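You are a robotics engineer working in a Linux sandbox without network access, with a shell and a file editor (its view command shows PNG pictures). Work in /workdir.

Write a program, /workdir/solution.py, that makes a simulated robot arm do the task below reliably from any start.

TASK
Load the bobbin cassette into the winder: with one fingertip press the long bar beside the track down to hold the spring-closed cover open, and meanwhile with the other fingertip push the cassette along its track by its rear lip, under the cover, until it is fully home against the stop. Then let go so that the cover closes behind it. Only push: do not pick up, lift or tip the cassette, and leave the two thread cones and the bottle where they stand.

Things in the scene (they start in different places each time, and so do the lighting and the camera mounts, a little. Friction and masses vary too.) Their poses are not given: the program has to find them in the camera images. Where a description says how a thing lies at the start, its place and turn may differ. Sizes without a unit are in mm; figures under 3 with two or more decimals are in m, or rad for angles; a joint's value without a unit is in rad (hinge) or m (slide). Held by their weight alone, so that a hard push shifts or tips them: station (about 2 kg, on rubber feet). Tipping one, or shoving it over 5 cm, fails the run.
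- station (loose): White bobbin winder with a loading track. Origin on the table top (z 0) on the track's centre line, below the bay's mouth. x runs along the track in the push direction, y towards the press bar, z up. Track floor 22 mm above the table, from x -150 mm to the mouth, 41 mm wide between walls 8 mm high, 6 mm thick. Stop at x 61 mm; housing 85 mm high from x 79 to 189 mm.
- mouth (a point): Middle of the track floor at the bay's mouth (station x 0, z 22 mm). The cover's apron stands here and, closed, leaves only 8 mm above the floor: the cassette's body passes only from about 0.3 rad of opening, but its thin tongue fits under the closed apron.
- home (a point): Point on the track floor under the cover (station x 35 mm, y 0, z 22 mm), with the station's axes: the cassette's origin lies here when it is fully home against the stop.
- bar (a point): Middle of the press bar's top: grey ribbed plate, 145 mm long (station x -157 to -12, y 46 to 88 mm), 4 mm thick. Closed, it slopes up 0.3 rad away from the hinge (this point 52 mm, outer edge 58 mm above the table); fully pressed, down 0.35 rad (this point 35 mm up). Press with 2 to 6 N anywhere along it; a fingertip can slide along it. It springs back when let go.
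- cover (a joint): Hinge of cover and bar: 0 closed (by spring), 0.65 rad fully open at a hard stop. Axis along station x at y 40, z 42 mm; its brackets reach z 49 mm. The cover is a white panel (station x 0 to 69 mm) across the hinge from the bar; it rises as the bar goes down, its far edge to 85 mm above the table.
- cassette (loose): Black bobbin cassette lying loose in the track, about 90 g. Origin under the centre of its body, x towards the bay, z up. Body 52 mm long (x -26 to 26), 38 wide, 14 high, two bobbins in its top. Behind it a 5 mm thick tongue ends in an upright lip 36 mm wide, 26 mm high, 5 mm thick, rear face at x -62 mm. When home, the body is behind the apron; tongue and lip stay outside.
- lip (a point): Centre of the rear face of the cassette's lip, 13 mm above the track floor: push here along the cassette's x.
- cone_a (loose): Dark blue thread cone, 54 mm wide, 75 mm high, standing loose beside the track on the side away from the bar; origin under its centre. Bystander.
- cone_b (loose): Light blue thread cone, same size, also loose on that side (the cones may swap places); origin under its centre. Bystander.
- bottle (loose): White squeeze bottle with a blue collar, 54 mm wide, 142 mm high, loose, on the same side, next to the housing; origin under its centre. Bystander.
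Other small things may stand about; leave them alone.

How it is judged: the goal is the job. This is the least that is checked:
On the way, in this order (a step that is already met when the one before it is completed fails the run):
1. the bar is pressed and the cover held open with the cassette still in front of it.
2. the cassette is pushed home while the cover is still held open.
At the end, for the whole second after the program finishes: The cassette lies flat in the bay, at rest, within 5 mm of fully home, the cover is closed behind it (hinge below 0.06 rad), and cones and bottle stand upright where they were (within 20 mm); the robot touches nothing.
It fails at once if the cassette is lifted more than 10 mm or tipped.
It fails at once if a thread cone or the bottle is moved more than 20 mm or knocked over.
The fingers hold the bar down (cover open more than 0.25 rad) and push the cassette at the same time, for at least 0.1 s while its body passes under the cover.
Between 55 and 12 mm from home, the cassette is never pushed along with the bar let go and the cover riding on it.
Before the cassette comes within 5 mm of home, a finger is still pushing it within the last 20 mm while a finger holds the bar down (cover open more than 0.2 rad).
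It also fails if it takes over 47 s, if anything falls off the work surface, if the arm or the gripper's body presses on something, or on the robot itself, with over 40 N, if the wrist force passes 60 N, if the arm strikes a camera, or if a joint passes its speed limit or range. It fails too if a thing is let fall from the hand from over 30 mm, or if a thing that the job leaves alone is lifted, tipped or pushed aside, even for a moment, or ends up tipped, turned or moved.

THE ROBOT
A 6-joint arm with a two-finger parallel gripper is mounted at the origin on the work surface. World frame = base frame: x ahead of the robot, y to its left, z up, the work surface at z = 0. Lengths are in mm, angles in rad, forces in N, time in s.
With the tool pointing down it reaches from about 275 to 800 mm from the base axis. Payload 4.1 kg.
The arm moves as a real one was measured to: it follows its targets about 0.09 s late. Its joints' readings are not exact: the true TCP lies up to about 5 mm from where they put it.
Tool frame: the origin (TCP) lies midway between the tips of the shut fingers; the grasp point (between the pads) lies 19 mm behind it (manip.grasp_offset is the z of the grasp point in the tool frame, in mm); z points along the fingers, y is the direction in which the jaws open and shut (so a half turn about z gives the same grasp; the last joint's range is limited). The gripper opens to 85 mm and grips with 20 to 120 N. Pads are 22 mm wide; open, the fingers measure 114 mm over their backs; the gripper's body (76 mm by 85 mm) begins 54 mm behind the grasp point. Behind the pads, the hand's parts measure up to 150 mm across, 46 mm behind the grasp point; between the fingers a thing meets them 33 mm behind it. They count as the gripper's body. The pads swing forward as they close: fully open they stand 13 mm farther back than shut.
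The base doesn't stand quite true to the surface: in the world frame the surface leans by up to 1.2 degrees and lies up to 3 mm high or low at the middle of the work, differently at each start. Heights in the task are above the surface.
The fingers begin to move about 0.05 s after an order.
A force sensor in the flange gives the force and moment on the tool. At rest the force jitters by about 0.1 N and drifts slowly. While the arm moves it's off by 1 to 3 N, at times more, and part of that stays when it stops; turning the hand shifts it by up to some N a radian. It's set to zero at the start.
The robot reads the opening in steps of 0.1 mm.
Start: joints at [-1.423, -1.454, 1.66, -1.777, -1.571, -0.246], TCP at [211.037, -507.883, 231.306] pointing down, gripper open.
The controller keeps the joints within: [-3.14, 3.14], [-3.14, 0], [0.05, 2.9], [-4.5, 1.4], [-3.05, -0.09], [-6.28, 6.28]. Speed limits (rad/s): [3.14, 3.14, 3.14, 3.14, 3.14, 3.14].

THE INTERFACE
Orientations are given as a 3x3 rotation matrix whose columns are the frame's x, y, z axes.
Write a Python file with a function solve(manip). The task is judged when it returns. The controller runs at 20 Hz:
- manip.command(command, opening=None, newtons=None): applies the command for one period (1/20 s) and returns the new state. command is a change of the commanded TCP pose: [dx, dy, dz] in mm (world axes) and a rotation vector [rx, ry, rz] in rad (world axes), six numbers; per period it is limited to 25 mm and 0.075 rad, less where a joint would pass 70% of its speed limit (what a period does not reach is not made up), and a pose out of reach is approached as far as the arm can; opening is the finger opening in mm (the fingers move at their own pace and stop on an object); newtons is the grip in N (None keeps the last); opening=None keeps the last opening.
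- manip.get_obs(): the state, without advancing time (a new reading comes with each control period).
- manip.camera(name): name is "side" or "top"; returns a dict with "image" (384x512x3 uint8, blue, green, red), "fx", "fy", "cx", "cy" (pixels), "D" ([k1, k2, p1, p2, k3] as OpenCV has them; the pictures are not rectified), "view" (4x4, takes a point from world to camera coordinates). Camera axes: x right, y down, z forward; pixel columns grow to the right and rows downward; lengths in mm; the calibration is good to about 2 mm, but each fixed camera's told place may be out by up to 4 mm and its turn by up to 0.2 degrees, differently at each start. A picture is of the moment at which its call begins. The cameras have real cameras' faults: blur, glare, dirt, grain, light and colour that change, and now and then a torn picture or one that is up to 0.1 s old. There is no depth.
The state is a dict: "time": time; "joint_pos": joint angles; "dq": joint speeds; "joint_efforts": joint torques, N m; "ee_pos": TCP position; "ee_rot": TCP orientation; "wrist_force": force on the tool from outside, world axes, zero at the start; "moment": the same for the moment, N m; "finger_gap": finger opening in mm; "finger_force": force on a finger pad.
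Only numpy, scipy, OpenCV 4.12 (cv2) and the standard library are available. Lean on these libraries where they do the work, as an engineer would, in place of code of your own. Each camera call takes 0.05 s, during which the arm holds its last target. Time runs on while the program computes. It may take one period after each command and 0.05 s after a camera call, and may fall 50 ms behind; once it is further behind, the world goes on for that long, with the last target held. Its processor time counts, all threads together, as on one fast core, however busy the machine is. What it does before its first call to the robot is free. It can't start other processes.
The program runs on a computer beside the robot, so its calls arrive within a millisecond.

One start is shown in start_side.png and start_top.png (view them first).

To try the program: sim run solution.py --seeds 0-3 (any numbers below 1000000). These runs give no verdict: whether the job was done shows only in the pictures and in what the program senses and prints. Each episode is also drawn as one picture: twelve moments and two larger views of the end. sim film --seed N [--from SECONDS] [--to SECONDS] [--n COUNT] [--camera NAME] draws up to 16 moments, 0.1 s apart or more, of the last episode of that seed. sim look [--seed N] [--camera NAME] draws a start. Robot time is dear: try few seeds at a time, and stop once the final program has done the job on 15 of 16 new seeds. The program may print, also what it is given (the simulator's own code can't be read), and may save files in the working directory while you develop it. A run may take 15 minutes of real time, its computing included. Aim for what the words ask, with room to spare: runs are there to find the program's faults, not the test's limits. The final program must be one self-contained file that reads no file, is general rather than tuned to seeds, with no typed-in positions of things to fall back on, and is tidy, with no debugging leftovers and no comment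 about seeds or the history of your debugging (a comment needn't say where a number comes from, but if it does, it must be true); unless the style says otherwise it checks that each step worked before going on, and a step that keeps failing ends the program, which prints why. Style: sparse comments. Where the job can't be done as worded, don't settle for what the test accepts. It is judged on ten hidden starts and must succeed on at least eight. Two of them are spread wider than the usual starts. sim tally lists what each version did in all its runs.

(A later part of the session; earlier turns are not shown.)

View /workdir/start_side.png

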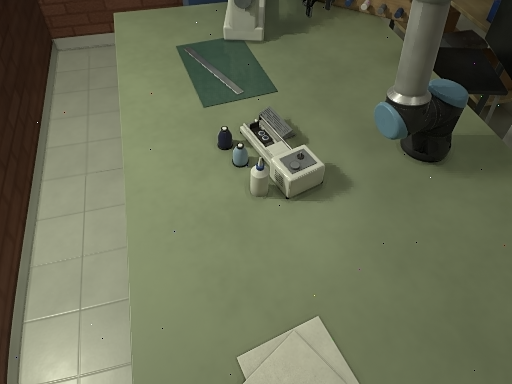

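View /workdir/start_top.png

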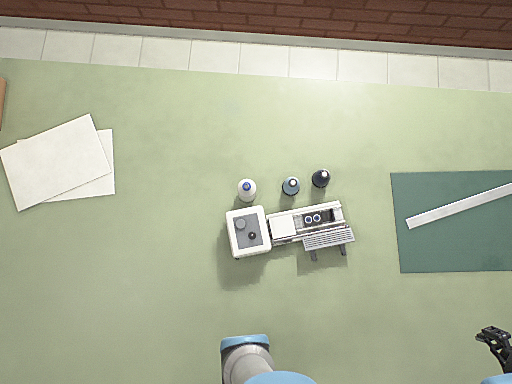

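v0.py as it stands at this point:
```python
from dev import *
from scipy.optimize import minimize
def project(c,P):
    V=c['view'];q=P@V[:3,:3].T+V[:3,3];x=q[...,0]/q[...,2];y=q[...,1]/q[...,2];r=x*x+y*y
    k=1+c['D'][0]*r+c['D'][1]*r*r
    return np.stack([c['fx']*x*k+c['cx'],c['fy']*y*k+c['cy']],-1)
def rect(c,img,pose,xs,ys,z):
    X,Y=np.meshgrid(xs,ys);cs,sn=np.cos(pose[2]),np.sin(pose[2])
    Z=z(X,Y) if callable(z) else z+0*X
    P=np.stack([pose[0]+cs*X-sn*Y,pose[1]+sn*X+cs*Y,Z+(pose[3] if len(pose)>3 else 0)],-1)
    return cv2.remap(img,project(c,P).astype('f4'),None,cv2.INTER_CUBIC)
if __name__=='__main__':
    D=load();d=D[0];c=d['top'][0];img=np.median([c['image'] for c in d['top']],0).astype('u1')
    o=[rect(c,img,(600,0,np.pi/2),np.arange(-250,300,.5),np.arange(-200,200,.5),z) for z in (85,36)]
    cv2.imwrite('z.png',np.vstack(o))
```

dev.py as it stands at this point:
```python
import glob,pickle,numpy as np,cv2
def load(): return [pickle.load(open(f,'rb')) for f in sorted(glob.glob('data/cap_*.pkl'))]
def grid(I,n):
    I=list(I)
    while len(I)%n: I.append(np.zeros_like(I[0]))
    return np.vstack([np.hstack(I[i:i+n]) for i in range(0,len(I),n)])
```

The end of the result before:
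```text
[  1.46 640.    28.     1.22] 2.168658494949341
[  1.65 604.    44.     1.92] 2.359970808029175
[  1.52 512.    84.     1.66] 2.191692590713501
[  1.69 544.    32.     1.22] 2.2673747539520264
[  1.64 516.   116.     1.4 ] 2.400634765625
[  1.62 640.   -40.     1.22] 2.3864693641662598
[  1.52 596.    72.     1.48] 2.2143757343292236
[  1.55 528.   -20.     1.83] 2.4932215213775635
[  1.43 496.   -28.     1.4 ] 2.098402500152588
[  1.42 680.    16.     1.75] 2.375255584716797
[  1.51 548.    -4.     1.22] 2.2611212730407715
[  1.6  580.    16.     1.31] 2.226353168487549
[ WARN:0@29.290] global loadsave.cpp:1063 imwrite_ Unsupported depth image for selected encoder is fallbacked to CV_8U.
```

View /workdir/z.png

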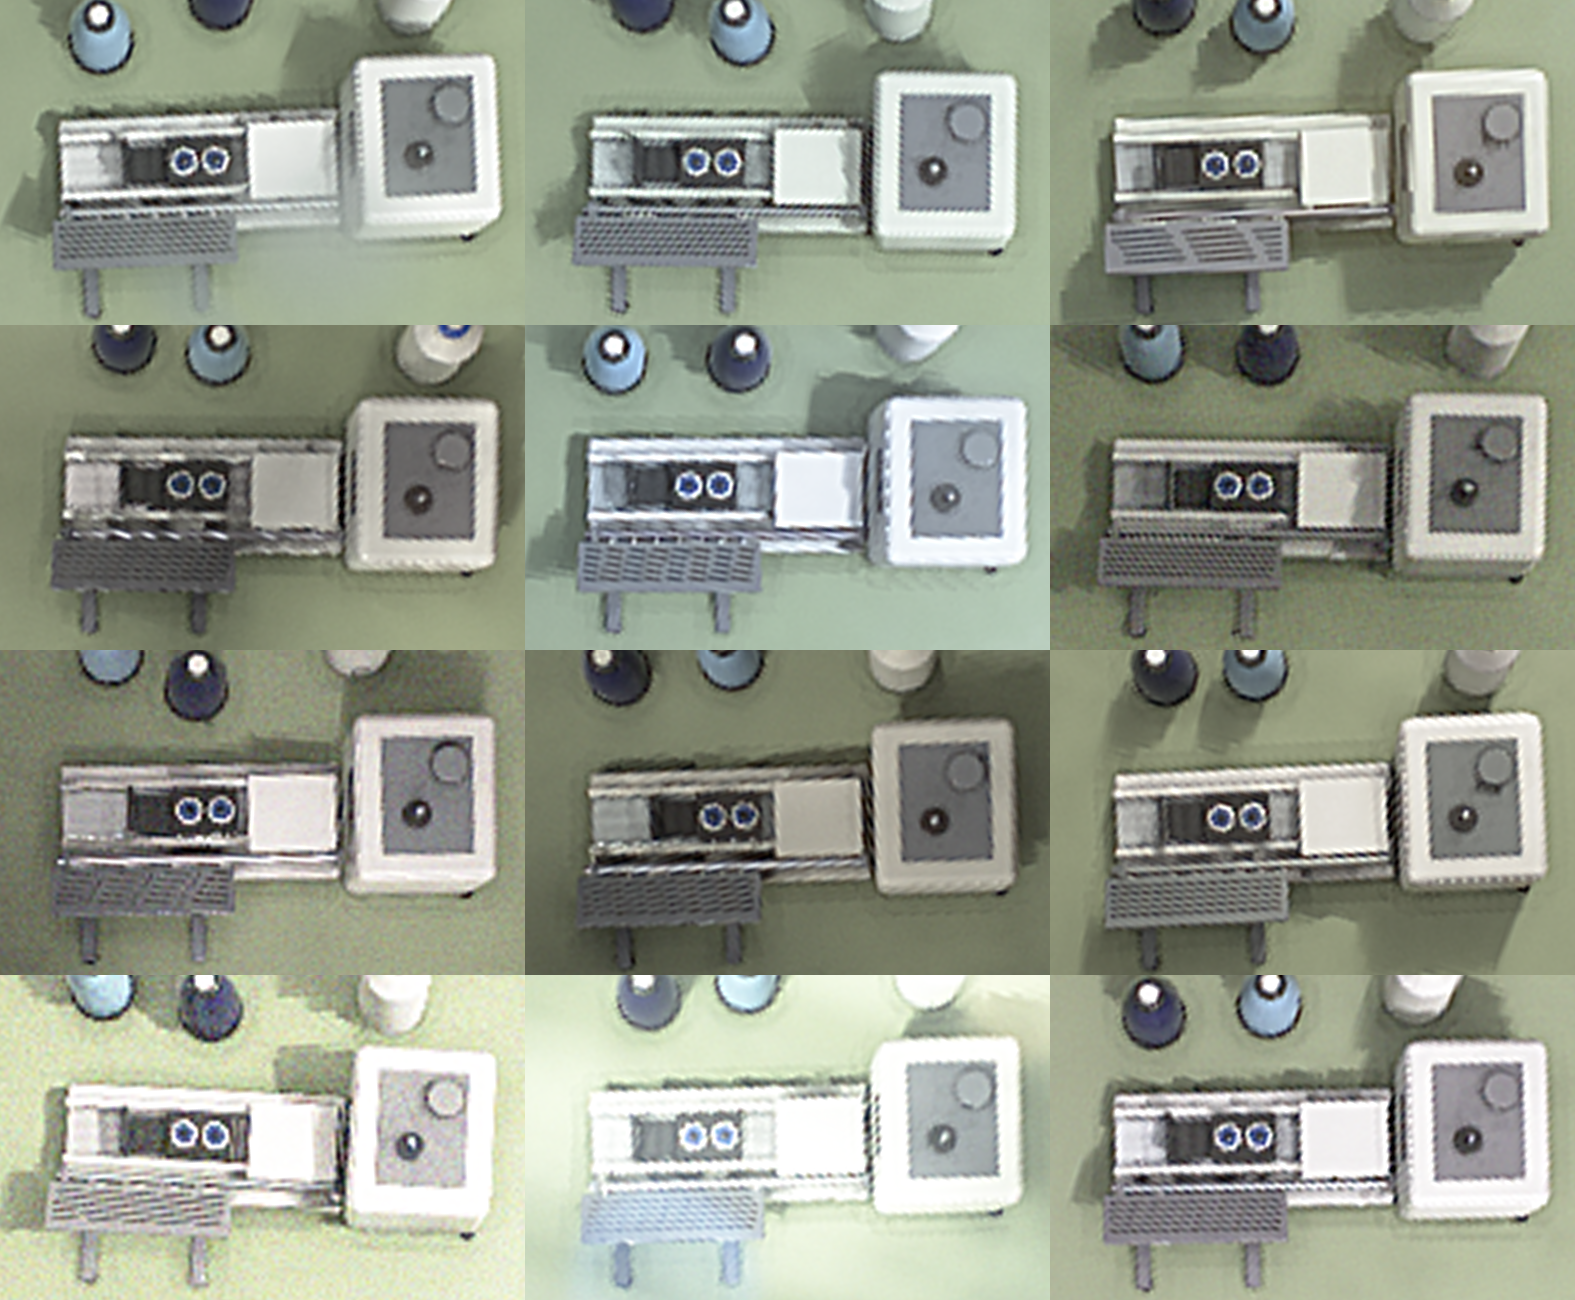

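```bash
cd /workdir; cat > v2.py <<'E'
from v0 import *
from scipy.special import expit
from scipy.ndimage import map_coordinates
import time
def box(X,Y,x0,x1,y0,y1,s=1.): return expit((X-x0)/s)*expit((x1-X)/s)*expit((Y-y0)/s)*expit((y1-Y)/s)
def disc(X,Y,x,y,r,s=1.): return expit((r-np.hypot(X-x,Y-y))/s)
def patch(xs,ys,z,f,keep=None):
    X,Y=np.meshgrid(xs,ys);X=X.ravel();Y=Y.ravel()
    if keep: m=keep(X,Y);X=X[m];Y=Y[m]
    T=f(X,Y);T=T-T.mean();return np.c_[X,Y,z+0*X],T/np.linalg.norm(T)
PAN=patch(np.arange(90,179,2.),np.arange(-54,55,2.),85,lambda X,Y:-box(X,Y,99,169,-45,45),lambda X,Y:(abs(X-134)>27)|(abs(Y)>37))
BOB=patch(np.arange(-25,25.1,1.),np.arange(-15,15.1,1.),37,lambda X,Y:sum(disc(X,Y,x,0,11)-.8*disc(X,Y,x,0,7.5) for x in(-12.5,12.5)))
def ncc(c,g,pose,p,dx=0):
    P,T=p;cs,sn=np.cos(pose[2]),np.sin(pose[2])
    W=(P+[dx,0,0])@np.array([[cs,sn,0],[-sn,cs,0],[0,0,1]])+[pose[0],pose[1],0]
    uv=project(c,W);v=map_coordinates(g,uv.T[::-1],order=1);v=v-v.mean();return v@T/np.linalg.norm(v)
D=load();P=pickle.load(open('P.pkl','rb'));A={};F=[]
for d,p in zip(D,P):
  for n in('top','side'):
    c=d[n][0];img=np.median([c['image'] for c in d[n]],0).astype('f4');g=img.mean(2)
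    xs=np.arange(-90,-20,2.);x0=xs[np.argmax([ncc(c,g,p,BOB,x) for x in xs])] if n=='top' else x0
    f=lambda q:-(ncc(c,g,(q[0],q[1],q[2]/150),PAN)+ncc(c,g,(q[0],q[1],q[2]/150),BOB,q[3]))
    q0=np.array([p[0],p[1],p[2]*150,x0])
    r=min((minimize(f,q0+o,method='Nelder-Mead',options=dict(initial_simplex=q0+o+np.vstack([np.zeros(4),3*np.eye(4)]),xatol=.05,fatol=1e-4)) for o in [0,[4,0,0,0],[-4,0,0,0],[0,4,0,0],[0,-4,0,0]]),key=lambda r:r.fun)
    p=(r.x[0],r.x[1],r.x[2]/150);x0=r.x[3];print(n,np.round(p,3),round(x0,1),round(ncc(c,g,p,PAN),2),round(ncc(c,g,p,BOB,x0),2))
    for k,z,dx in(('a',85,0),('b',lambda X,Y:np.where(Y>40,44+(Y-40)*.309,45),0),('c',37,x0)):
        pp=(p[0]+dx*np.cos(p[2]),p[1]+dx*np.sin(p[2]),p[2])
        A.setdefault((k,n),[]).append(rect(c,img,pp,np.arange(-180,210,.5),np.arange(-80,130,.5),z))
out=[]
for k in sorted(A):
    m=np.mean(A[k],0).clip(0,255).astype('u1')
    for x in range(-150,210,50): cv2.line(m,((x+180)*2,0),((x+180)*2,15),(0,0,255));cv2.putText(m,str(x),((x+180)*2,25),0,.4,(0,0,255))
    for y in range(-50,130,50): cv2.line(m,(0,(y+80)*2),(15,(y+80)*2),(0,0,255))
    out.append(m)
pickle.dump({k:np.mean(v,0) for k,v in A.items()},open('A.pkl','wb'))
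cv2.imwrite('z.png',grid(out,2))
E
python3 v2.py
```

View /workdir/z.png

```text
top [642.773  25.244   1.17 ] -39.1 0.97 0.92
side [640.998  23.415   1.175] -36.1 0.98 0.87
top [604.649  42.897   1.924] -49.3 0.98 0.93
side [607.194  38.068   1.93 ] -48.4 0.98 0.89
top [511.324  83.977   1.642] -55.7 0.98 0.89
side [515.788  90.178   1.647] -54.0 0.98 0.89
top [545.899  31.786   1.231] -43.7 0.97 0.92
side [546.876  29.425   1.23 ] -44.2 0.94 0.91
top [517.887 114.629   1.393] -56.0 0.98 0.94
side [519.41  111.929   1.406] -52.8 0.89 0.88
top [639.972 -42.451   1.236] -43.0 0.98 0.92
side [641.597 -40.966   1.238] -38.7 0.99 0.92
top [598.494  70.608   1.463] -35.1 0.97 0.92
side [596.867  70.703   1.463] -35.0 0.95 0.92
top [526.424 -19.714   1.797] -37.8 0.97 0.91
side [525.217 -21.962   1.793] -39.9 0.67 0.83
top [494.571 -28.653   1.353] -25.4 0.98 0.57
side [496.747 -29.491   1.357] -21.6 0.98 0.3
top [680.871  15.993   1.784] -40.4 0.95 0.92
side [680.1    22.603   1.787] -39.0 0.98 0.86
top [551.165  -3.747   1.191] -54.6 0.96 0.93
side [562.442  -3.081   1.195] -54.0 0.96 0.92
top [581.982  15.665   1.285] -45.9 0.98 0.93
side [586.59   15.63    1.289] -43.9 0.97 0.9
```

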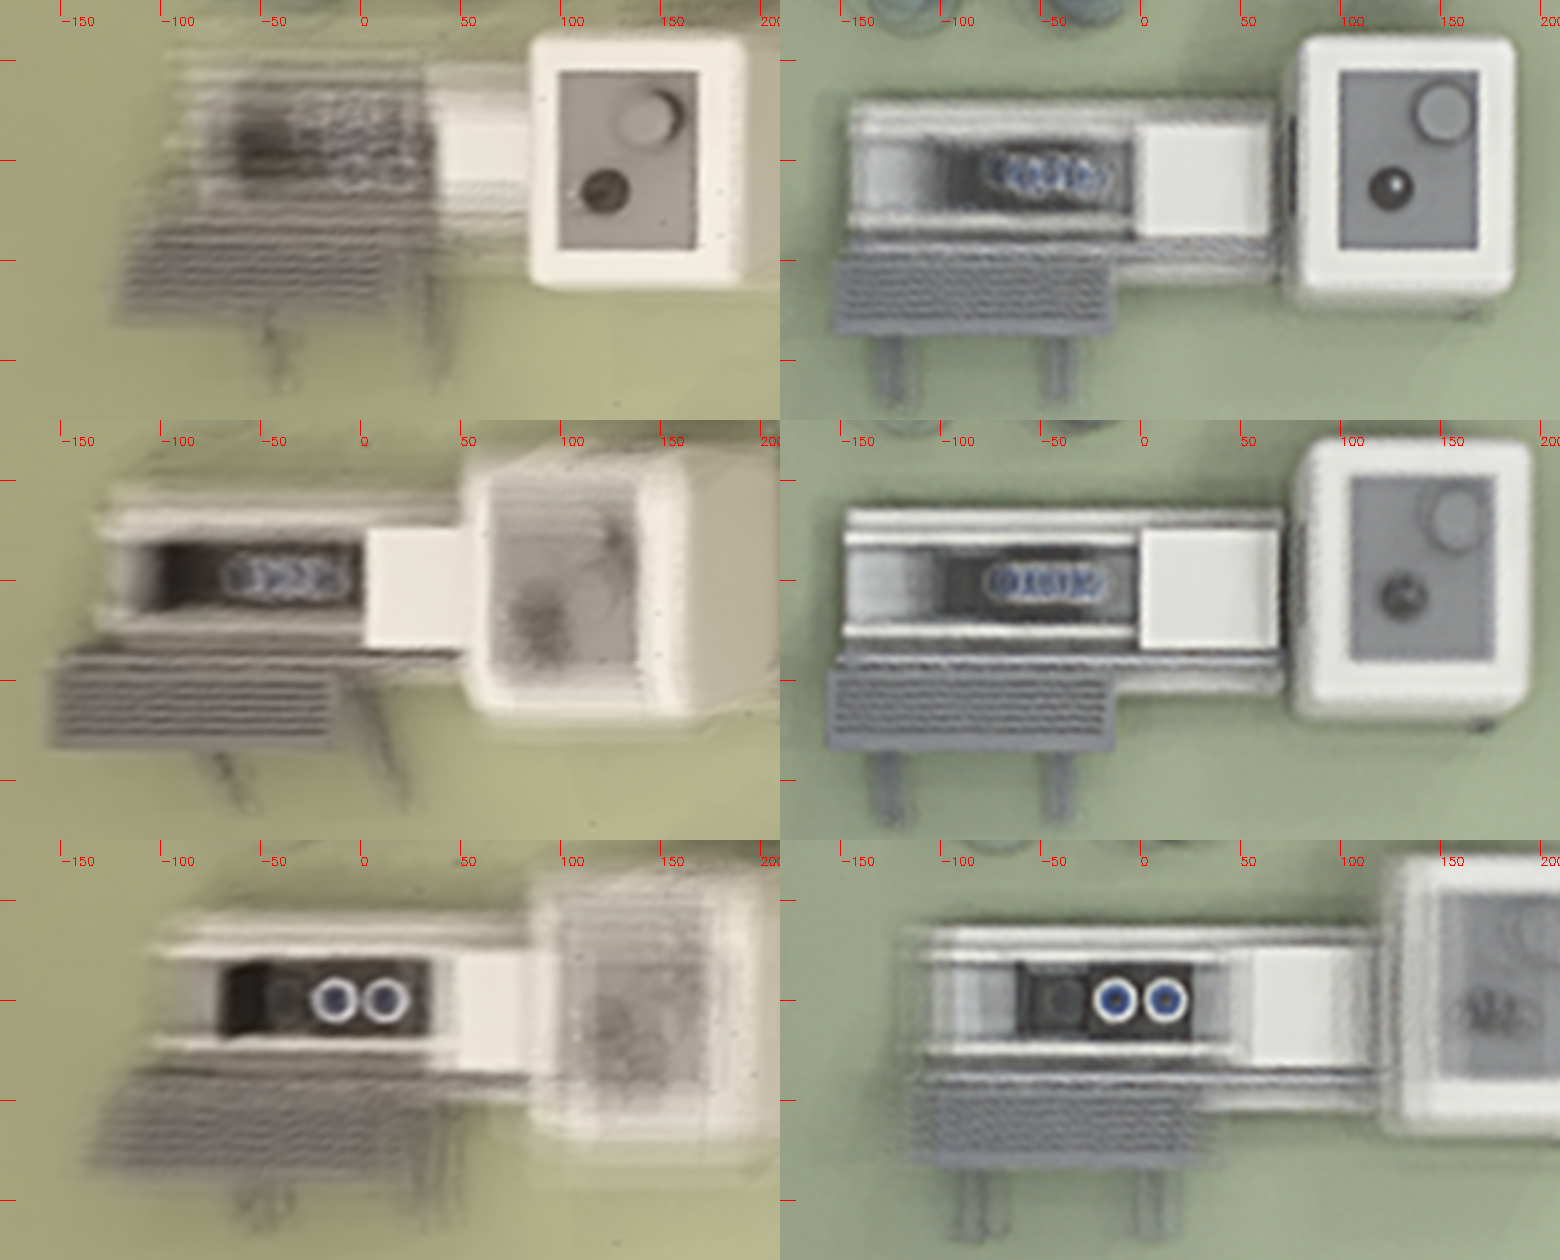

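```bash
cd /workdir; cat > part_vision.py <<'E'
"""Load the bobbin cassette: one fingertip holds the press bar down while the other pushes the lip.

Lengths in mm. Unless named otherwise, coordinates are in the station's frame.
"""
from dataclasses import dataclass

import cv2
import numpy as np
from scipy.ndimage import map_coordinates
from scipy.optimize import minimize
from scipy.spatial.transform import Rotation
from scipy.special import expit

cv2.setNumThreads(1)

HOME_X = 35.0
LIP_X = -62.0
FLOOR_Z, BOBBIN_Z, LIP_TOP_Z, HOUSING_Z = 22.0, 37.0, 48.0, 85.0
HINGE_Y, HINGE_Z = 40.0, 42.0
BAR_X, BAR_WIDTH, BAR_SLOPE = (-157.0, -12.0), 48.0, 0.3
FULL_OPEN = 0.65


class Failure(Exception):
    pass


@dataclass
class Pose:
    origin: np.ndarray
    yaw: float

    @property
    def axes(self):
        c, s = np.cos(self.yaw), np.sin(self.yaw)
        return np.array([[c, -s, 0], [s, c, 0], [0, 0, 1]])

    def to_world(self, points):
        return np.asarray(points) @ self.axes.T + self.origin

    def to_local(self, points):
        return (np.asarray(points) - self.origin) @ self.axes


def bar_height(y, opening):
    slope = BAR_SLOPE - opening
    return HINGE_Z + (y - HINGE_Y) * np.tan(slope) + 2.0 / np.cos(slope)


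# ---------------------------------------------------------------- vision

class View:
    """The median of several pictures from one camera, which rejects grain and torn frames."""

    def __init__(self, manip, name, count=5):
        shots = [manip.camera(name) for _ in range(count)]
        self.cam = shots[0]
        image = np.median([s["image"] for s in shots], axis=0).astype(np.float32)
        self.grey = image.mean(axis=2)
        self.green = (image[..., 1] - image[..., 0]) / (self.grey + 10)
        self.rot, self.shift = self.cam["view"][:3, :3], self.cam["view"][:3, 3]
        self.centre = -self.rot.T @ self.shift

    def pixels(self, points):
        cam = self.cam
        q = points @ self.rot.T + self.shift
        xy = q[..., :2] / q[..., 2:]
        k1, k2, p1, p2, k3 = cam["D"]
        x, y = xy[..., 0], xy[..., 1]
        r2 = x * x + y * y
        radial = 1 + r2 * (k1 + r2 * (k2 + r2 * k3))
        u = x * radial + 2 * p1 * x * y + p2 * (r2 + 2 * x * x)
        v = y * radial + 2 * p2 * x * y + p1 * (r2 + 2 * y * y)
        return np.array([cam["fy"] * v + cam["cy"], cam["fx"] * u + cam["cx"]])

    def sample(self, image, points):
        return map_coordinates(image, self.pixels(points), order=1, mode="nearest")


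def plane(xs, ys, z):
    x, y = np.meshgrid(xs, ys)
    return np.stack([x, y, np.full(x.shape, float(z))], axis=-1)


def box(p, x0, x1, y0, y1):
    x, y = p[..., 0], p[..., 1]
    return expit(x - x0) * expit(x1 - x) * expit(y - y0) * expit(y1 - y)


def correlation(a, b):
    a, b = a.ravel() - a.mean(), b.ravel() - b.mean()
    return float(a @ b / (np.linalg.norm(a) * np.linalg.norm(b) + 1e-9))


def outline(rect, margin, z):
    """Points in a band round a rectangle's edge, and a template that is low inside it."""
    x0, x1, y0, y1 = rect
    p = plane(np.arange(x0 - margin, x1 + margin + 1, 2.0), np.arange(y0 - margin, y1 + margin + 1, 2.0), z)
    p = p[box(p, x0 + margin, x1 - margin, y0 + margin, y1 - margin) < 0.5]
    return p, -box(p, *rect)


def bar_patch(opening):
    """The ends and outer edge of the grey bar, which is less green than the table round it."""
    p, template = outline((*BAR_X, 30, HINGE_Y + BAR_WIDTH * np.cos(BAR_SLOPE - opening)), 9, 0)
    p[:, 2] = bar_height(p[:, 1], opening)
    clear = p[:, 1] > 62
    return p[clear], template[clear]


PANEL = outline((99, 169, -45, 45), 9, HOUSING_Z)
BAR = bar_patch(0.0)
TRACK = plane(np.arange(-140, -4, 1.5), np.arange(-15, 15.1, 1.5), BOBBIN_Z)
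# Per height, rectangles (x0, x1, y0, y1, brightness) that sketch the station from above.
SKETCH = {
    HOUSING_Z: [(81, 187, -62, 62, 1), (99, 169, -45, 45, -1)],
    40.0: [(-148, 0, -30, -20, 1), (-148, 0, 20, 28, 1), (0, 66, -25, 30, 1),
           (-105, -25, -18, 18, -1.5), (-155, -14, 48, 86, -0.5)],
}


def search_station(view, step=5.0, half=41):
    """Rough pose: the sketch, at every turn, matched against the picture rectified to its heights."""
    xs, ys = np.arange(100, 1100, step), np.arange(-600, 600, step)
    log_grey = np.log(view.grey + 10)
    maps = {z: view.sample(log_grey, plane(xs, ys, z)) for z in SKETCH}
    ticks = np.arange(-half, half + 1) * step
    window = plane(ticks, ticks, 0)
    best_score, best = -np.inf, None
    for yaw in np.radians(np.arange(0, 360, 6)):
        x, y, _ = np.moveaxis(Pose(np.zeros(3), yaw).to_local(window), -1, 0)
        score = 0
        for z, rects in SKETCH.items():
            template = np.zeros(x.shape, np.float32)
            for x0, x1, y0, y1, value in rects:
                template[(x >= x0) & (x <= x1) & (y >= y0) & (y <= y1)] = value
            match = cv2.matchTemplate(maps[z], template, cv2.TM_CCOEFF_NORMED, mask=np.float32(template != 0))
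            score = score + np.where(np.abs(match) <= 1, match, 0)
        _, peak, _, (i, j) = cv2.minMaxLoc(score)
        if peak > best_score:
            best_score, best = peak, Pose(np.array([xs[i + half], ys[j + half], 0]), yaw)
    return best


def patch_score(view, image, pose, patch):
    return correlation(view.sample(image, pose.to_world(patch[0])), patch[1])


def track_template(view, pose, x):
    """How the track looks with the cassette at x: a dark block with two light rings."""
    eye = pose.to_local(view.centre)

    def seen(px, pz):
        return eye[0] + (px - eye[0]) * (eye[2] - BOBBIN_Z) / (eye[2] - pz)

    rear = min(seen(x + LIP_X, z) for z in (FLOOR_Z, LIP_TOP_Z))
    front = max(seen(x + 26, z) for z in (FLOOR_Z, BOBBIN_Z))
    template = -box(TRACK, rear, front, -30, 30)
    for offset in (-12.5, 12.5):
        r = np.hypot(TRACK[..., 0] - x - offset, TRACK[..., 1])
        template += 1.6 * expit(11 - r) - 1.3 * expit(7.5 - r)
    return template


def track_score(view, pose, x):
    return correlation(view.sample(view.grey, pose.to_world(TRACK)), track_template(view, pose, x))


def find_cassette(view, pose):
    seen = view.sample(view.grey, pose.to_world(TRACK))
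    xs = np.arange(-95.0, HOME_X + 10)
    return xs[np.argmax([correlation(seen, track_template(view, pose, x)) for x in xs])]


def polish(score, start):
    simplex = start + np.vstack([np.zeros(len(start)), 2.5 * np.eye(len(start))])
    options = dict(initial_simplex=simplex, xatol=0.1, fatol=1e-4, maxfev=300)
    return minimize(lambda q: -score(q), start, method="Nelder-Mead", options=options).x


@dataclass
class Fit:
    view: View
    pose: Pose
    cassette: float
    panel_score: float
    track_score: float

    @property
    def good(self):
        return self.panel_score > 0.6 and self.track_score > 0.6


def fit_station(view, guess):
    """Station pose and cassette position as one camera sees them."""
    pivot = np.array([134.0, 0, 0])

    def pose_of(q):
        yaw = guess.yaw + q[2] / 200
        return Pose(guess.to_world(pivot + [q[0], q[1], 0]) - Pose(np.zeros(3), yaw).to_world(pivot), yaw)

    def panel(q):
        return patch_score(view, view.grey, pose_of(q), PANEL)

    def frame(q):
        return panel(q) + patch_score(view, view.green, pose_of(q), BAR)

    shifts = np.arange(-18.0, 19, 3)
    q = max(([dx, dy, 0] for dx in shifts for dy in shifts), key=panel)
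    q = polish(frame, np.array(max(([q[0], q[1], turn] for turn in shifts), key=frame)))
    q = np.append(q, find_cassette(view, pose_of(q)))
    q = polish(lambda q: frame(q) + track_score(view, pose_of(q), q[3]), q)
    return Fit(view, pose_of(q), q[3], panel(q), track_score(view, pose_of(q), q[3]))


def fuse(fits):
    """The station origin nearest to every camera's line of sight to it, and near the nominal surface."""
    ray_error, height_error = 3.0, 2.0
    a, b = np.diag([0, 0, height_error ** -2]), np.zeros(3)
    for fit in fits:
        ray = fit.pose.origin - fit.view.centre
        across = (np.eye(3) - np.outer(ray, ray) / (ray @ ray)) / ray_error ** 2
        a, b = a + across, b + across @ fit.pose.origin
    yaw = np.angle(sum(np.exp(1j * fit.pose.yaw) for fit in fits))
    return Pose(np.linalg.solve(a, b), yaw)


def survey(manip, guess=None):
    """Returns the station's pose, the cassette's x, and the fit of each camera that saw them well."""
    for _ in range(3):
        views = [View(manip, name) for name in ("top", "side")]
        for view in views:
            first = fit_station(view, guess or search_station(view))
            if first.good:
                fits = [first] + [fit_station(other, first.pose) for other in views if other is not view]
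                fits = [fit for fit in fits if fit.good]
                best = max(fits, key=lambda fit: fit.track_score)
                fits = [fit for fit in fits if abs(fit.cassette - best.cassette) < 8]
                return fuse(fits), float(np.mean([fit.cassette for fit in fits])), fits
    raise Failure("the cameras do not show the station with the cassette in its track")
E
cat > tv.py <<'E'
from dev import *
import time,sys,importlib
S=importlib.import_module(sys.argv[1])
class M:
    def __init__(s,d): s.d=d;s.i=0
    def camera(s,n): s.i+=1;return s.d[n][s.i%len(s.d[n])]
if __name__=='__main__':
  for d in load():
    t=time.process_time();p,x,f=S.survey(M(d));print(p.origin.round(1),round(p.yaw,3),round(x,1),'t%.1f'%(time.process_time()-t))
    for k in f: print('    ',k.pose.origin.round(1),np.round([k.pose.yaw,k.cassette,k.panel_score,k.track_score,S.patch_score(k.view,k.view.green,k.pose,S.BAR)],3))
    v=S.View(M(d),'side');g=S.search_station(v);print('     side search',g.origin,round(g.yaw,2))
E
python3 tv.py part_vision
```

```text
[6.42e+02 2.42e+01 2.00e-01] 1.176 -37.0 t2.3
     [642.7  24.5   0. ] [  1.175 -38.324   0.962   0.862   0.836]
     [641.2  23.4   0. ] [  1.177 -35.695   0.973   0.923   0.852]
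     side search [640.  25.   0.] 1.15
[6.062e+02 4.120e+01 3.000e-01] 1.929 -48.8 t2.3
     [604.7  42.9   0. ] [  1.925 -49.394   0.98    0.885   0.872]
     [607.4  38.5   0. ] [  1.932 -48.148   0.973   0.838   0.852]
     side search [610.  40.   0.] 1.99
[513.1  86.2  -1.1] 1.644 -55.1 t2.2
     [511.2  84.1   0. ] [  1.64  -55.707   0.979   0.895   0.845]
     [516.   90.8   0. ] [  1.648 -54.409   0.975   0.874   0.887]
     side search [520.  90.   0.] 1.68
[5.462e+02 3.070e+01 2.000e-01] 1.229 -43.5 t2.1
     [545.8  31.5   0. ] [  1.231 -42.901   0.968   0.849   0.861]
     [546.4  29.3   0. ] [  1.227 -44.176   0.939   0.883   0.789]
     side search [550.  30.   0.] 1.26
[519.  113.9  -0. ] 1.401 -55.2 t2.1
     [517.9 114.4   0. ] [  1.394 -55.864   0.974   0.888   0.88 ]
     [520.1 113.5   0. ] [  1.407 -54.449   0.865   0.869   0.835]
     side search [520. 120.   0.] 1.47
[ 6.409e+02 -4.200e+01 -4.000e-01] 1.237 -40.8 t2.1
     [639.9 -42.7   0. ] [  1.236 -42.602   0.98    0.781   0.766]
     [641.9 -40.4   0. ] [  1.239 -39.092   0.979   0.936   0.817]
     side search [640. -40.   0.] 1.26
[5.979e+02 6.980e+01 2.000e-01] 1.467 -33.9 t2.4
     [598.8  69.9   0. ] [  1.468 -34.292   0.958   0.925   0.774]
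     [596.9  69.3   0. ] [  1.466 -33.427   0.918   0.884   0.906]
     side search [600.  70.   0.] 1.47
[ 5.264e+02 -2.120e+01  4.000e-01] 1.798 -37.4 t2.5
     [526.7 -20.3   0. ] [  1.799 -36.851   0.964   0.932   0.867]
     [525.7 -23.2   0. ] [  1.797 -37.884   0.626   0.799   0.913]
     side search [ 795. -310.    0.] 3.25
[ 4.958e+02 -2.870e+01 -1.000e-01] 1.354 -48.4 t2.3
     [494.6 -28.5   0. ] [  1.352 -50.2     0.981   0.924   0.858]
     [497.1 -28.7   0. ] [  1.357 -46.641   0.971   0.939   0.841]
     side search [500. -30.   0.] 1.36
[680.9  18.1  -0.8] 1.79 -39.2 t2.4
     [681.3  15.9   0. ] [  1.788 -40.12    0.942   0.832   0.71 ]
     [680.7  22.7   0. ] [  1.792 -38.185   0.974   0.853   0.879]
     side search [680.  25.   0.] 1.78
[556.7  -4.5  -0.9] 1.194 -53.5 t2.4
     [551.2  -4.1   0. ] [  1.191 -53.833   0.944   0.941   0.637]
     [562.5  -3.    0. ] [  1.196 -53.125   0.954   0.863   0.897]
     side search [565.  -5.   0.] 1.15
[ 5.841e+02  1.500e+01 -3.000e-01] 1.287 -44.5 t2.4
     [581.8  15.3   0. ] [  1.285 -45.462   0.976   0.901   0.87 ]
     [586.5  15.2   0. ] [  1.289 -43.507   0.964   0.929   0.888]
     side search [585.  15.   0.] 1.26
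```

```bash
cd /workdir; cat > part_exp.py <<'E'

import pickle,time
DT=0.05
def solve(manip):
    pose,cx,fits=survey(manip)
    print(pose,cx)
    log=[];o=manip.get_obs();cmd=o['ee_pos'].copy();R=o['ee_rot'].copy()
    def step(d,r=(0,0,0),tag=''):
        nonlocal cmd
        o=manip.command([*d,*r],opening=68.);cmd=cmd+d
        log.append((o['time'],tag,pose.to_local(cmd),pose.to_local(o['ee_pos']),o['wrist_force']@pose.axes,o['moment']@pose.axes,o['finger_gap'],o['finger_force']));return log[-1]
    def go(p,T,Rt=None):
        nonlocal R
        d=pose.to_world(p)-cmd;r=np.zeros(3) if Rt is None else Rotation.from_matrix(Rt@R.T).as_rotvec()
        n=int(T/DT);s=np.diff((1-np.cos(np.linspace(0,np.pi,n+1)))/2)
        for k in s: step(d*k,r*k,'go')
        if Rt is not None:R=Rt
    def wait(n):
        return np.mean([step(np.zeros(3),tag='wait')[4] for _ in range(n)][-3:],0)
    x0=cx-62-11-14
    go([x0,37,250],2.5,pose.axes@np.diag([-1,1,-1.]))
    go([x0,37,62],1.8);f0=wait(10)
    while True:
        l=step(np.array([0,0,-.4]),tag='down')
        if l[4][2]-f0[2]>8 or l[2][2]<15:break
    wait(8);go(pose.to_local(cmd)+[0,0,2.5],.4);f1=wait(8)
    while True:
        x=pose.to_local(cmd)[0]
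        l=step(pose.axes[:,0]*(1.2 if x<-52 else .3),tag='push')
        if f0[0]-l[4][0]>9 or l[2][0]>-28:break
    wait(8);go(pose.to_local(cmd)+[-6,0,0],.5);go(pose.to_local(cmd)+[0,0,40],1.5)
    go([x0,37,250],1.5);go([-300,37,280],1.5);wait(5)
    d={n:[manip.camera(n) for _ in range(4)] for n in ('top','side')}
    pickle.dump((log,f0,d,pose),open('data/log_%d.pkl'%int(time.time()*1000),'wb'))
    print(survey(manip,pose)[:2])
E
cat part_vision.py part_exp.py > exp.py; sim run exp.py --seeds 0-1
cat > plot.py <<'E'
import pickle,glob,sys,numpy as np,cv2
from part_vision import *
import __main__
def plot(series,t,rng,h=260,w=1500):
    im=np.full((h,w,3),255,'u1')
    X=lambda v:((np.array(v)-t[0])/(t[-1]-t[0])*(w-1)).astype(int);Y=lambda v:((rng[1]-np.array(v))/(rng[1]-rng[0])*(h-1)).astype(int)
    for v in np.arange(rng[0],rng[1],rng[2]): cv2.line(im,(0,int(Y(v))),(w,int(Y(v))),(220,)*3);cv2.putText(im,str(v),(0,int(Y(v))),0,.4,(0,0,0))
    for v in np.arange(np.ceil(t[0]),t[-1]): cv2.line(im,(int(X(v)),0),(int(X(v)),h),(220,)*3);cv2.putText(im,str(int(v)),(int(X(v)),10),0,.4,(0,0,0))
    for s,c in zip(series,[(0,0,255),(0,160,0),(255,0,0),(0,0,0)]): cv2.polylines(im,[np.c_[X(t),Y(s)].astype('i4')],0,c,1,cv2.LINE_AA)
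    return im
E
```

```text
seed 0: ran (25.61 s, 1.01 s of it while the program computed)
  peaks (forces smoothed over 0.04 s; joint_speed as a share of its limit): {'wrist_N': 13.31, 'joint_speed': 0.39}
  printed:
    Pose(origin=array([6.42012582e+02, 2.42132747e+01, 2.31282947e-01]), yaw=np.float64(1.1760663123362884)) -37.01530892584369
    (Pose(origin=array([ 6.41636917e+02,  2.31614759e+01, -7.10542736e-15]), yaw=np.float64(1.179729419435008)), 38.931824067413416)
seed 1: ran (25.98 s, 0.68 s of it while the program computed)
  peaks (forces smoothed over 0.04 s; joint_speed as a share of its limit): {'wrist_N': 13.85, 'joint_speed': 0.24}
  printed:
    Pose(origin=array([6.06232518e+02, 4.11897007e+01, 3.22402064e-01]), yaw=np.float64(1.9287858522943016)) -48.74211346391937
    (Pose(origin=array([6.07893474e+02, 3.87929218e+01, 1.77635684e-15]), yaw=np.float64(1.9350690469845957)), 39.277925887112495)
seed 0 drawn, picture: /workdir/pics/film_14_0.png
seed 1 drawn, picture: /workdir/pics/film_14_1.png
2 run
```

View /workdir/pics/film_14_0.png

```bash
cd /workdir; cat > p1.py <<'E'
from plot import *
import io
class U(pickle.Unpickler):
    def find_class(s,m,n): return Pose if n=='Pose' else super().find_class(m,n)
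out=[];np.set_printoptions(precision=2,suppress=True,linewidth=200)
for f in sorted(glob.glob('data/log_*'))[-2:]:
    log,f0,d,pose=U(open(f,'rb')).load()
    t=np.array([l[0] for l in log]);F=np.array([l[4] for l in log])-f0;P=np.array([l[3] for l in log])
    out+= [plot(F.T,t,(-14,16,2),400),plot([P[:,0]/2+90,P[:,2],[l[6] for l in log]],t,(10,90,10),250)]
    for i,l in enumerate(log):
        if any(log[j][1] in('down','push') and log[j+1][1]=='wait' for j in range(max(0,i-6),min(len(log)-1,i+7))): print(round(l[0],2),l[1],l[2],l[3],l[4]-f0,l[5],round(l[6],1),round(l[7],1))
cv2.imwrite('z.png',np.vstack(out))
E
python3 p1.py
```

View /workdir/z.png

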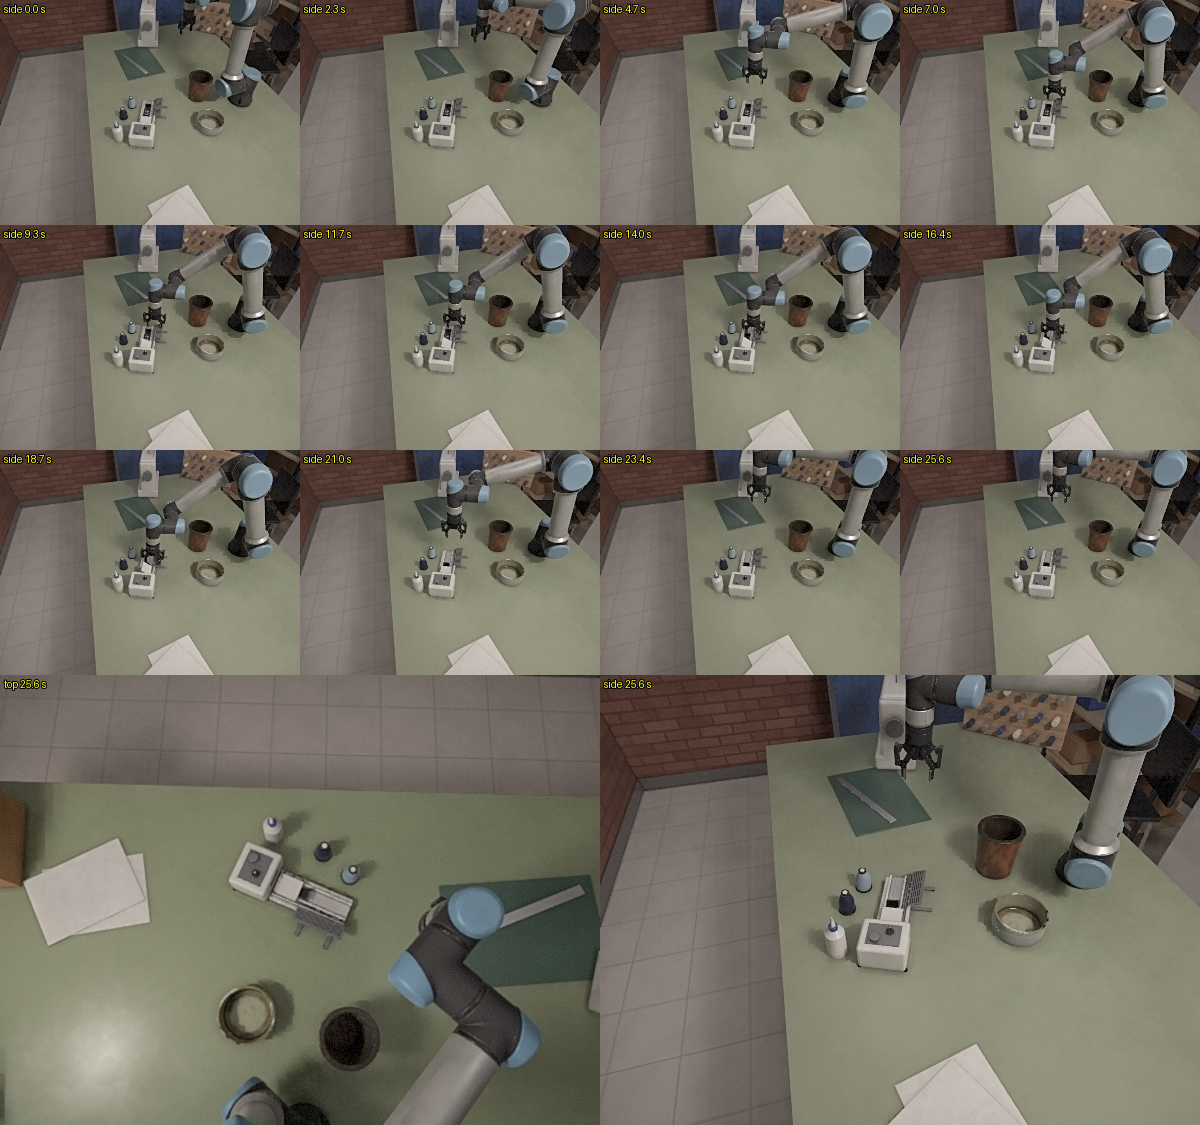

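```text
10.21 down [-124.02   37.     30.  ] [-123.9    36.78   31.03] [0.74 0.61 5.35] [-0.02 -0.21 -0.03] 68.0 2.5
10.26 down [-124.02   37.     29.6 ] [-123.89   36.73   30.66] [0.55 0.41 5.48] [-0.11 -0.21 -0.02] 68.0 2.5
10.31 down [-124.02   37.     29.2 ] [-123.9    36.68   30.29] [ 0.26 -0.66  5.64] [-0.2  -0.22 -0.03] 68.0 2.6
10.36 down [-124.02   37.     28.8 ] [-123.89   36.64   29.93] [ 0.27 -1.02  6.19] [-0.28 -0.23 -0.03] 68.0 2.6
10.41 down [-124.02   37.     28.4 ] [-123.89   36.58   29.58] [ 0.88 -0.65  6.32] [-0.37 -0.27 -0.02] 68.0 2.6
10.46 down [-124.02   37.     28.  ] [-123.89   36.53   29.21] [ 1.13 -1.5   6.23] [-0.47 -0.29 -0.04] 68.0 2.6
10.51 down [-124.02   37.     27.6 ] [-123.89   36.46   28.88] [ 1.31 -1.02  9.23] [-0.27 -0.31 -0.03] 68.0 4.0
10.56 wait [-124.02   37.     27.6 ] [-123.88   36.38   28.65] [ 1.21  0.28 12.42] [ 0.11 -0.29 -0.04] 68.0 5.6
10.61 wait [-124.02   37.     27.6 ] [-123.87   36.34   28.56] [ 0.86  0.61 13.33] [ 0.29 -0.27 -0.03] 68.0 6.3
10.66 wait [-124.02   37.     27.6 ] [-123.87   36.31   28.56] [ 0.97  0.36 13.7 ] [ 0.35 -0.26 -0.03] 68.0 6.4
10.71 wait [-124.02   37.     27.6 ] [-123.87   36.31   28.56] [ 0.95  0.84 13.42] [ 0.35 -0.26 -0.03] 68.0 6.4
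10.76 wait [-124.02   37.     27.6 ] [-123.87   36.32   28.56] [ 0.74  0.83 13.57] [ 0.36 -0.25 -0.02] 68.0 6.3
10.81 wait [-124.02   37.     27.6 ] [-123.86   36.31   28.56] [ 0.99  0.83 13.74] [ 0.36 -0.26 -0.02] 68.0 6.3
17.36 push [-35.22  37.    30.1 ] [-36.41  36.8   30.4 ] [-8.21  2.25  6.13] [0.52 1.94 0.24] 68.0 3.4
17.41 push [-34.92  37.    30.1 ] [-36.12  36.79  30.4 ] [-7.91  1.76  5.92] [0.52 1.94 0.24] 68.0 3.5
17.46 push [-34.62  37.    30.1 ] [-35.82  36.8   30.4 ] [-7.96  2.23  6.09] [0.53 1.91 0.22] 68.0 3.5
17.51 push [-34.32  37.    30.1 ] [-35.53  36.79  30.4 ] [-7.86  2.1   5.95] [0.55 1.83 0.22] 68.0 3.6
17.56 push [-34.02  37.    30.1 ] [-35.23  36.79  30.41] [-8.24  2.7   5.44] [0.56 1.89 0.21] 68.0 3.7
17.61 push [-33.72  37.    30.1 ] [-34.94  36.79  30.41] [-8.49  2.94  5.73] [0.57 2.01 0.21] 68.0 3.7
17.66 push [-33.42  37.    30.1 ] [-34.65  36.78  30.41] [-9.7   3.01  5.79] [0.59 2.23 0.23] 68.0 3.7
17.71 wait [-33.42  37.    30.1 ] [-34.41  36.78  30.41] [-10.31   3.54   6.31] [0.67 2.45 0.17] 68.0 4.6
17.76 wait [-33.42  37.    30.1 ] [-34.37  36.78  30.42] [-10.87   3.67   6.87] [0.72 2.65 0.17] 68.0 4.8
17.81 wait [-33.42  37.    30.1 ] [-34.36  36.77  30.42] [-10.8    3.74   6.59] [0.75 2.67 0.18] 68.0 4.8
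17.86 wait [-33.42  37.    30.1 ] [-34.37  36.77  30.41] [-10.65   3.64   6.47] [0.75 2.67 0.18] 68.0 4.8
17.91 wait [-33.42  37.    30.1 ] [-34.37  36.78  30.42] [-10.93   3.83   6.61] [0.76 2.67 0.18] 68.0 4.8
17.96 wait [-33.42  37.    30.1 ] [-34.37  36.78  30.41] [-10.99   3.49   6.44] [0.76 2.67 0.18] 68.0 4.8
10.0 down [-135.74   37.     28.4 ] [-135.89   36.78   29.51] [0.73 0.01 4.43] [ 0.12 -0.19 -0.03] 68.0 2.4
10.05 down [-135.74   37.     28.  ] [-135.89   36.74   29.14] [ 0.81 -0.7   5.38] [ 0.03 -0.21 -0.03] 68.0 2.4
10.1 down [-135.74   37.     27.6 ] [-135.88   36.7    28.76] [ 0.65 -0.9   4.89] [-0.07 -0.22 -0.03] 68.0 2.5
10.15 down [-135.74   37.     27.2 ] [-135.89   36.65   28.4 ] [ 0.54 -1.37  5.77] [-0.17 -0.23 -0.03] 68.0 2.5
10.2 down [-135.74   37.     26.8 ] [-135.89   36.6    28.03] [ 0.39 -2.11  5.99] [-0.26 -0.24 -0.03] 68.0 2.5
10.25 down [-135.74   37.     26.4 ] [-135.89   36.56   27.66] [ 0.48 -2.12  6.07] [-0.32 -0.27 -0.03] 68.0 2.7
10.3 down [-135.74   37.     26.  ] [-135.92   36.49   27.38] [ 1.26 -1.71  9.54] [-0.05 -0.52 -0.06] 68.0 4.4
10.35 wait [-135.74   37.     26.  ] [-135.94   36.43   27.18] [ 2.13 -0.64 12.42] [ 0.21 -0.72 -0.1 ] 68.0 5.8
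10.4 wait [-135.74   37.     26.  ] [-135.96   36.39   27.11] [ 2.84 -0.77 13.16] [ 0.34 -0.82 -0.11] 68.0 6.3
10.45 wait [-135.74   37.     26.  ] [-135.96   36.38   27.1 ] [ 2.95 -0.58 13.44] [ 0.37 -0.83 -0.11] 68.0 6.3
10.5 wait [-135.74   37.     26.  ] [-135.96   36.37   27.11] [ 2.75 -0.25 13.37] [ 0.38 -0.84 -0.1 ] 68.0 6.3
10.55 wait [-135.74   37.     26.  ] [-135.96   36.37   27.11] [ 2.71 -0.7  13.28] [ 0.38 -0.84 -0.1 ] 68.0 6.3
10.6 wait [-135.74   37.     26.  ] [-135.96   36.37   27.11] [ 2.52 -0.48 13.24] [ 0.38 -0.84 -0.1 ] 68.0 6.3
17.65 push [-35.84  37.    28.5 ] [-37.19  36.89  29.03] [-6.19  1.95  4.19] [0.59 1.53 0.16] 68.0 2.7
17.7 push [-35.54  37.    28.5 ] [-36.9   36.89  29.03] [-5.46  1.34  4.05] [0.59 1.41 0.16] 68.0 2.7
17.75 push [-35.24  37.    28.5 ] [-36.59  36.89  29.02] [-4.89  1.17  4.61] [0.55 1.29 0.16] 68.0 2.7
17.8 push [-34.94  37.    28.5 ] [-36.29  36.89  29.03] [-4.36  1.55  4.35] [0.54 1.3  0.17] 68.0 2.6
17.85 push [-34.64  37.    28.5 ] [-36.    36.89  29.03] [-5.02  0.91  4.67] [0.56 1.38 0.17] 68.0 2.6
17.9 push [-34.34  37.    28.5 ] [-35.82  36.89  29.06] [-7.63  0.92  4.06] [0.53 2.08 0.1 ] 68.0 3.7
17.95 push [-34.04  37.    28.5 ] [-35.71  36.87  29.12] [-9.12  1.28  4.41] [0.53 2.47 0.01] 68.0 4.7
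18.0 wait [-34.04  37.    28.5 ] [-35.63  36.85  29.19] [-10.35   1.21   4.85] [ 0.5   2.78 -0.08] 68.0 5.6
18.05 wait [-34.04  37.    28.5 ] [-35.56  36.85  29.23] [-9.25  1.18  4.62] [ 0.5   2.48 -0.06] 68.0 5.2
18.1 wait [-34.04  37.    28.5 ] [-35.46  36.85  29.21] [-9.66  0.95  4.59] [ 0.47  2.52 -0.06] 68.0 5.2
18.15 wait [-34.04  37.    28.5 ] [-35.44  36.85  29.21] [-9.75  1.26  4.27] [ 0.47  2.55 -0.05] 68.0 5.2
18.2 wait [-34.04  37.    28.5 ] [-35.45  36.85  29.22] [-9.68  1.21  4.62] [ 0.48  2.55 -0.06] 68.0 5.2
18.25 wait [-34.04  37.    28.5 ] [-35.45  36.85  29.22] [-9.98  1.11  4.65] [ 0.48  2.54 -0.06] 68.0 5.2
```

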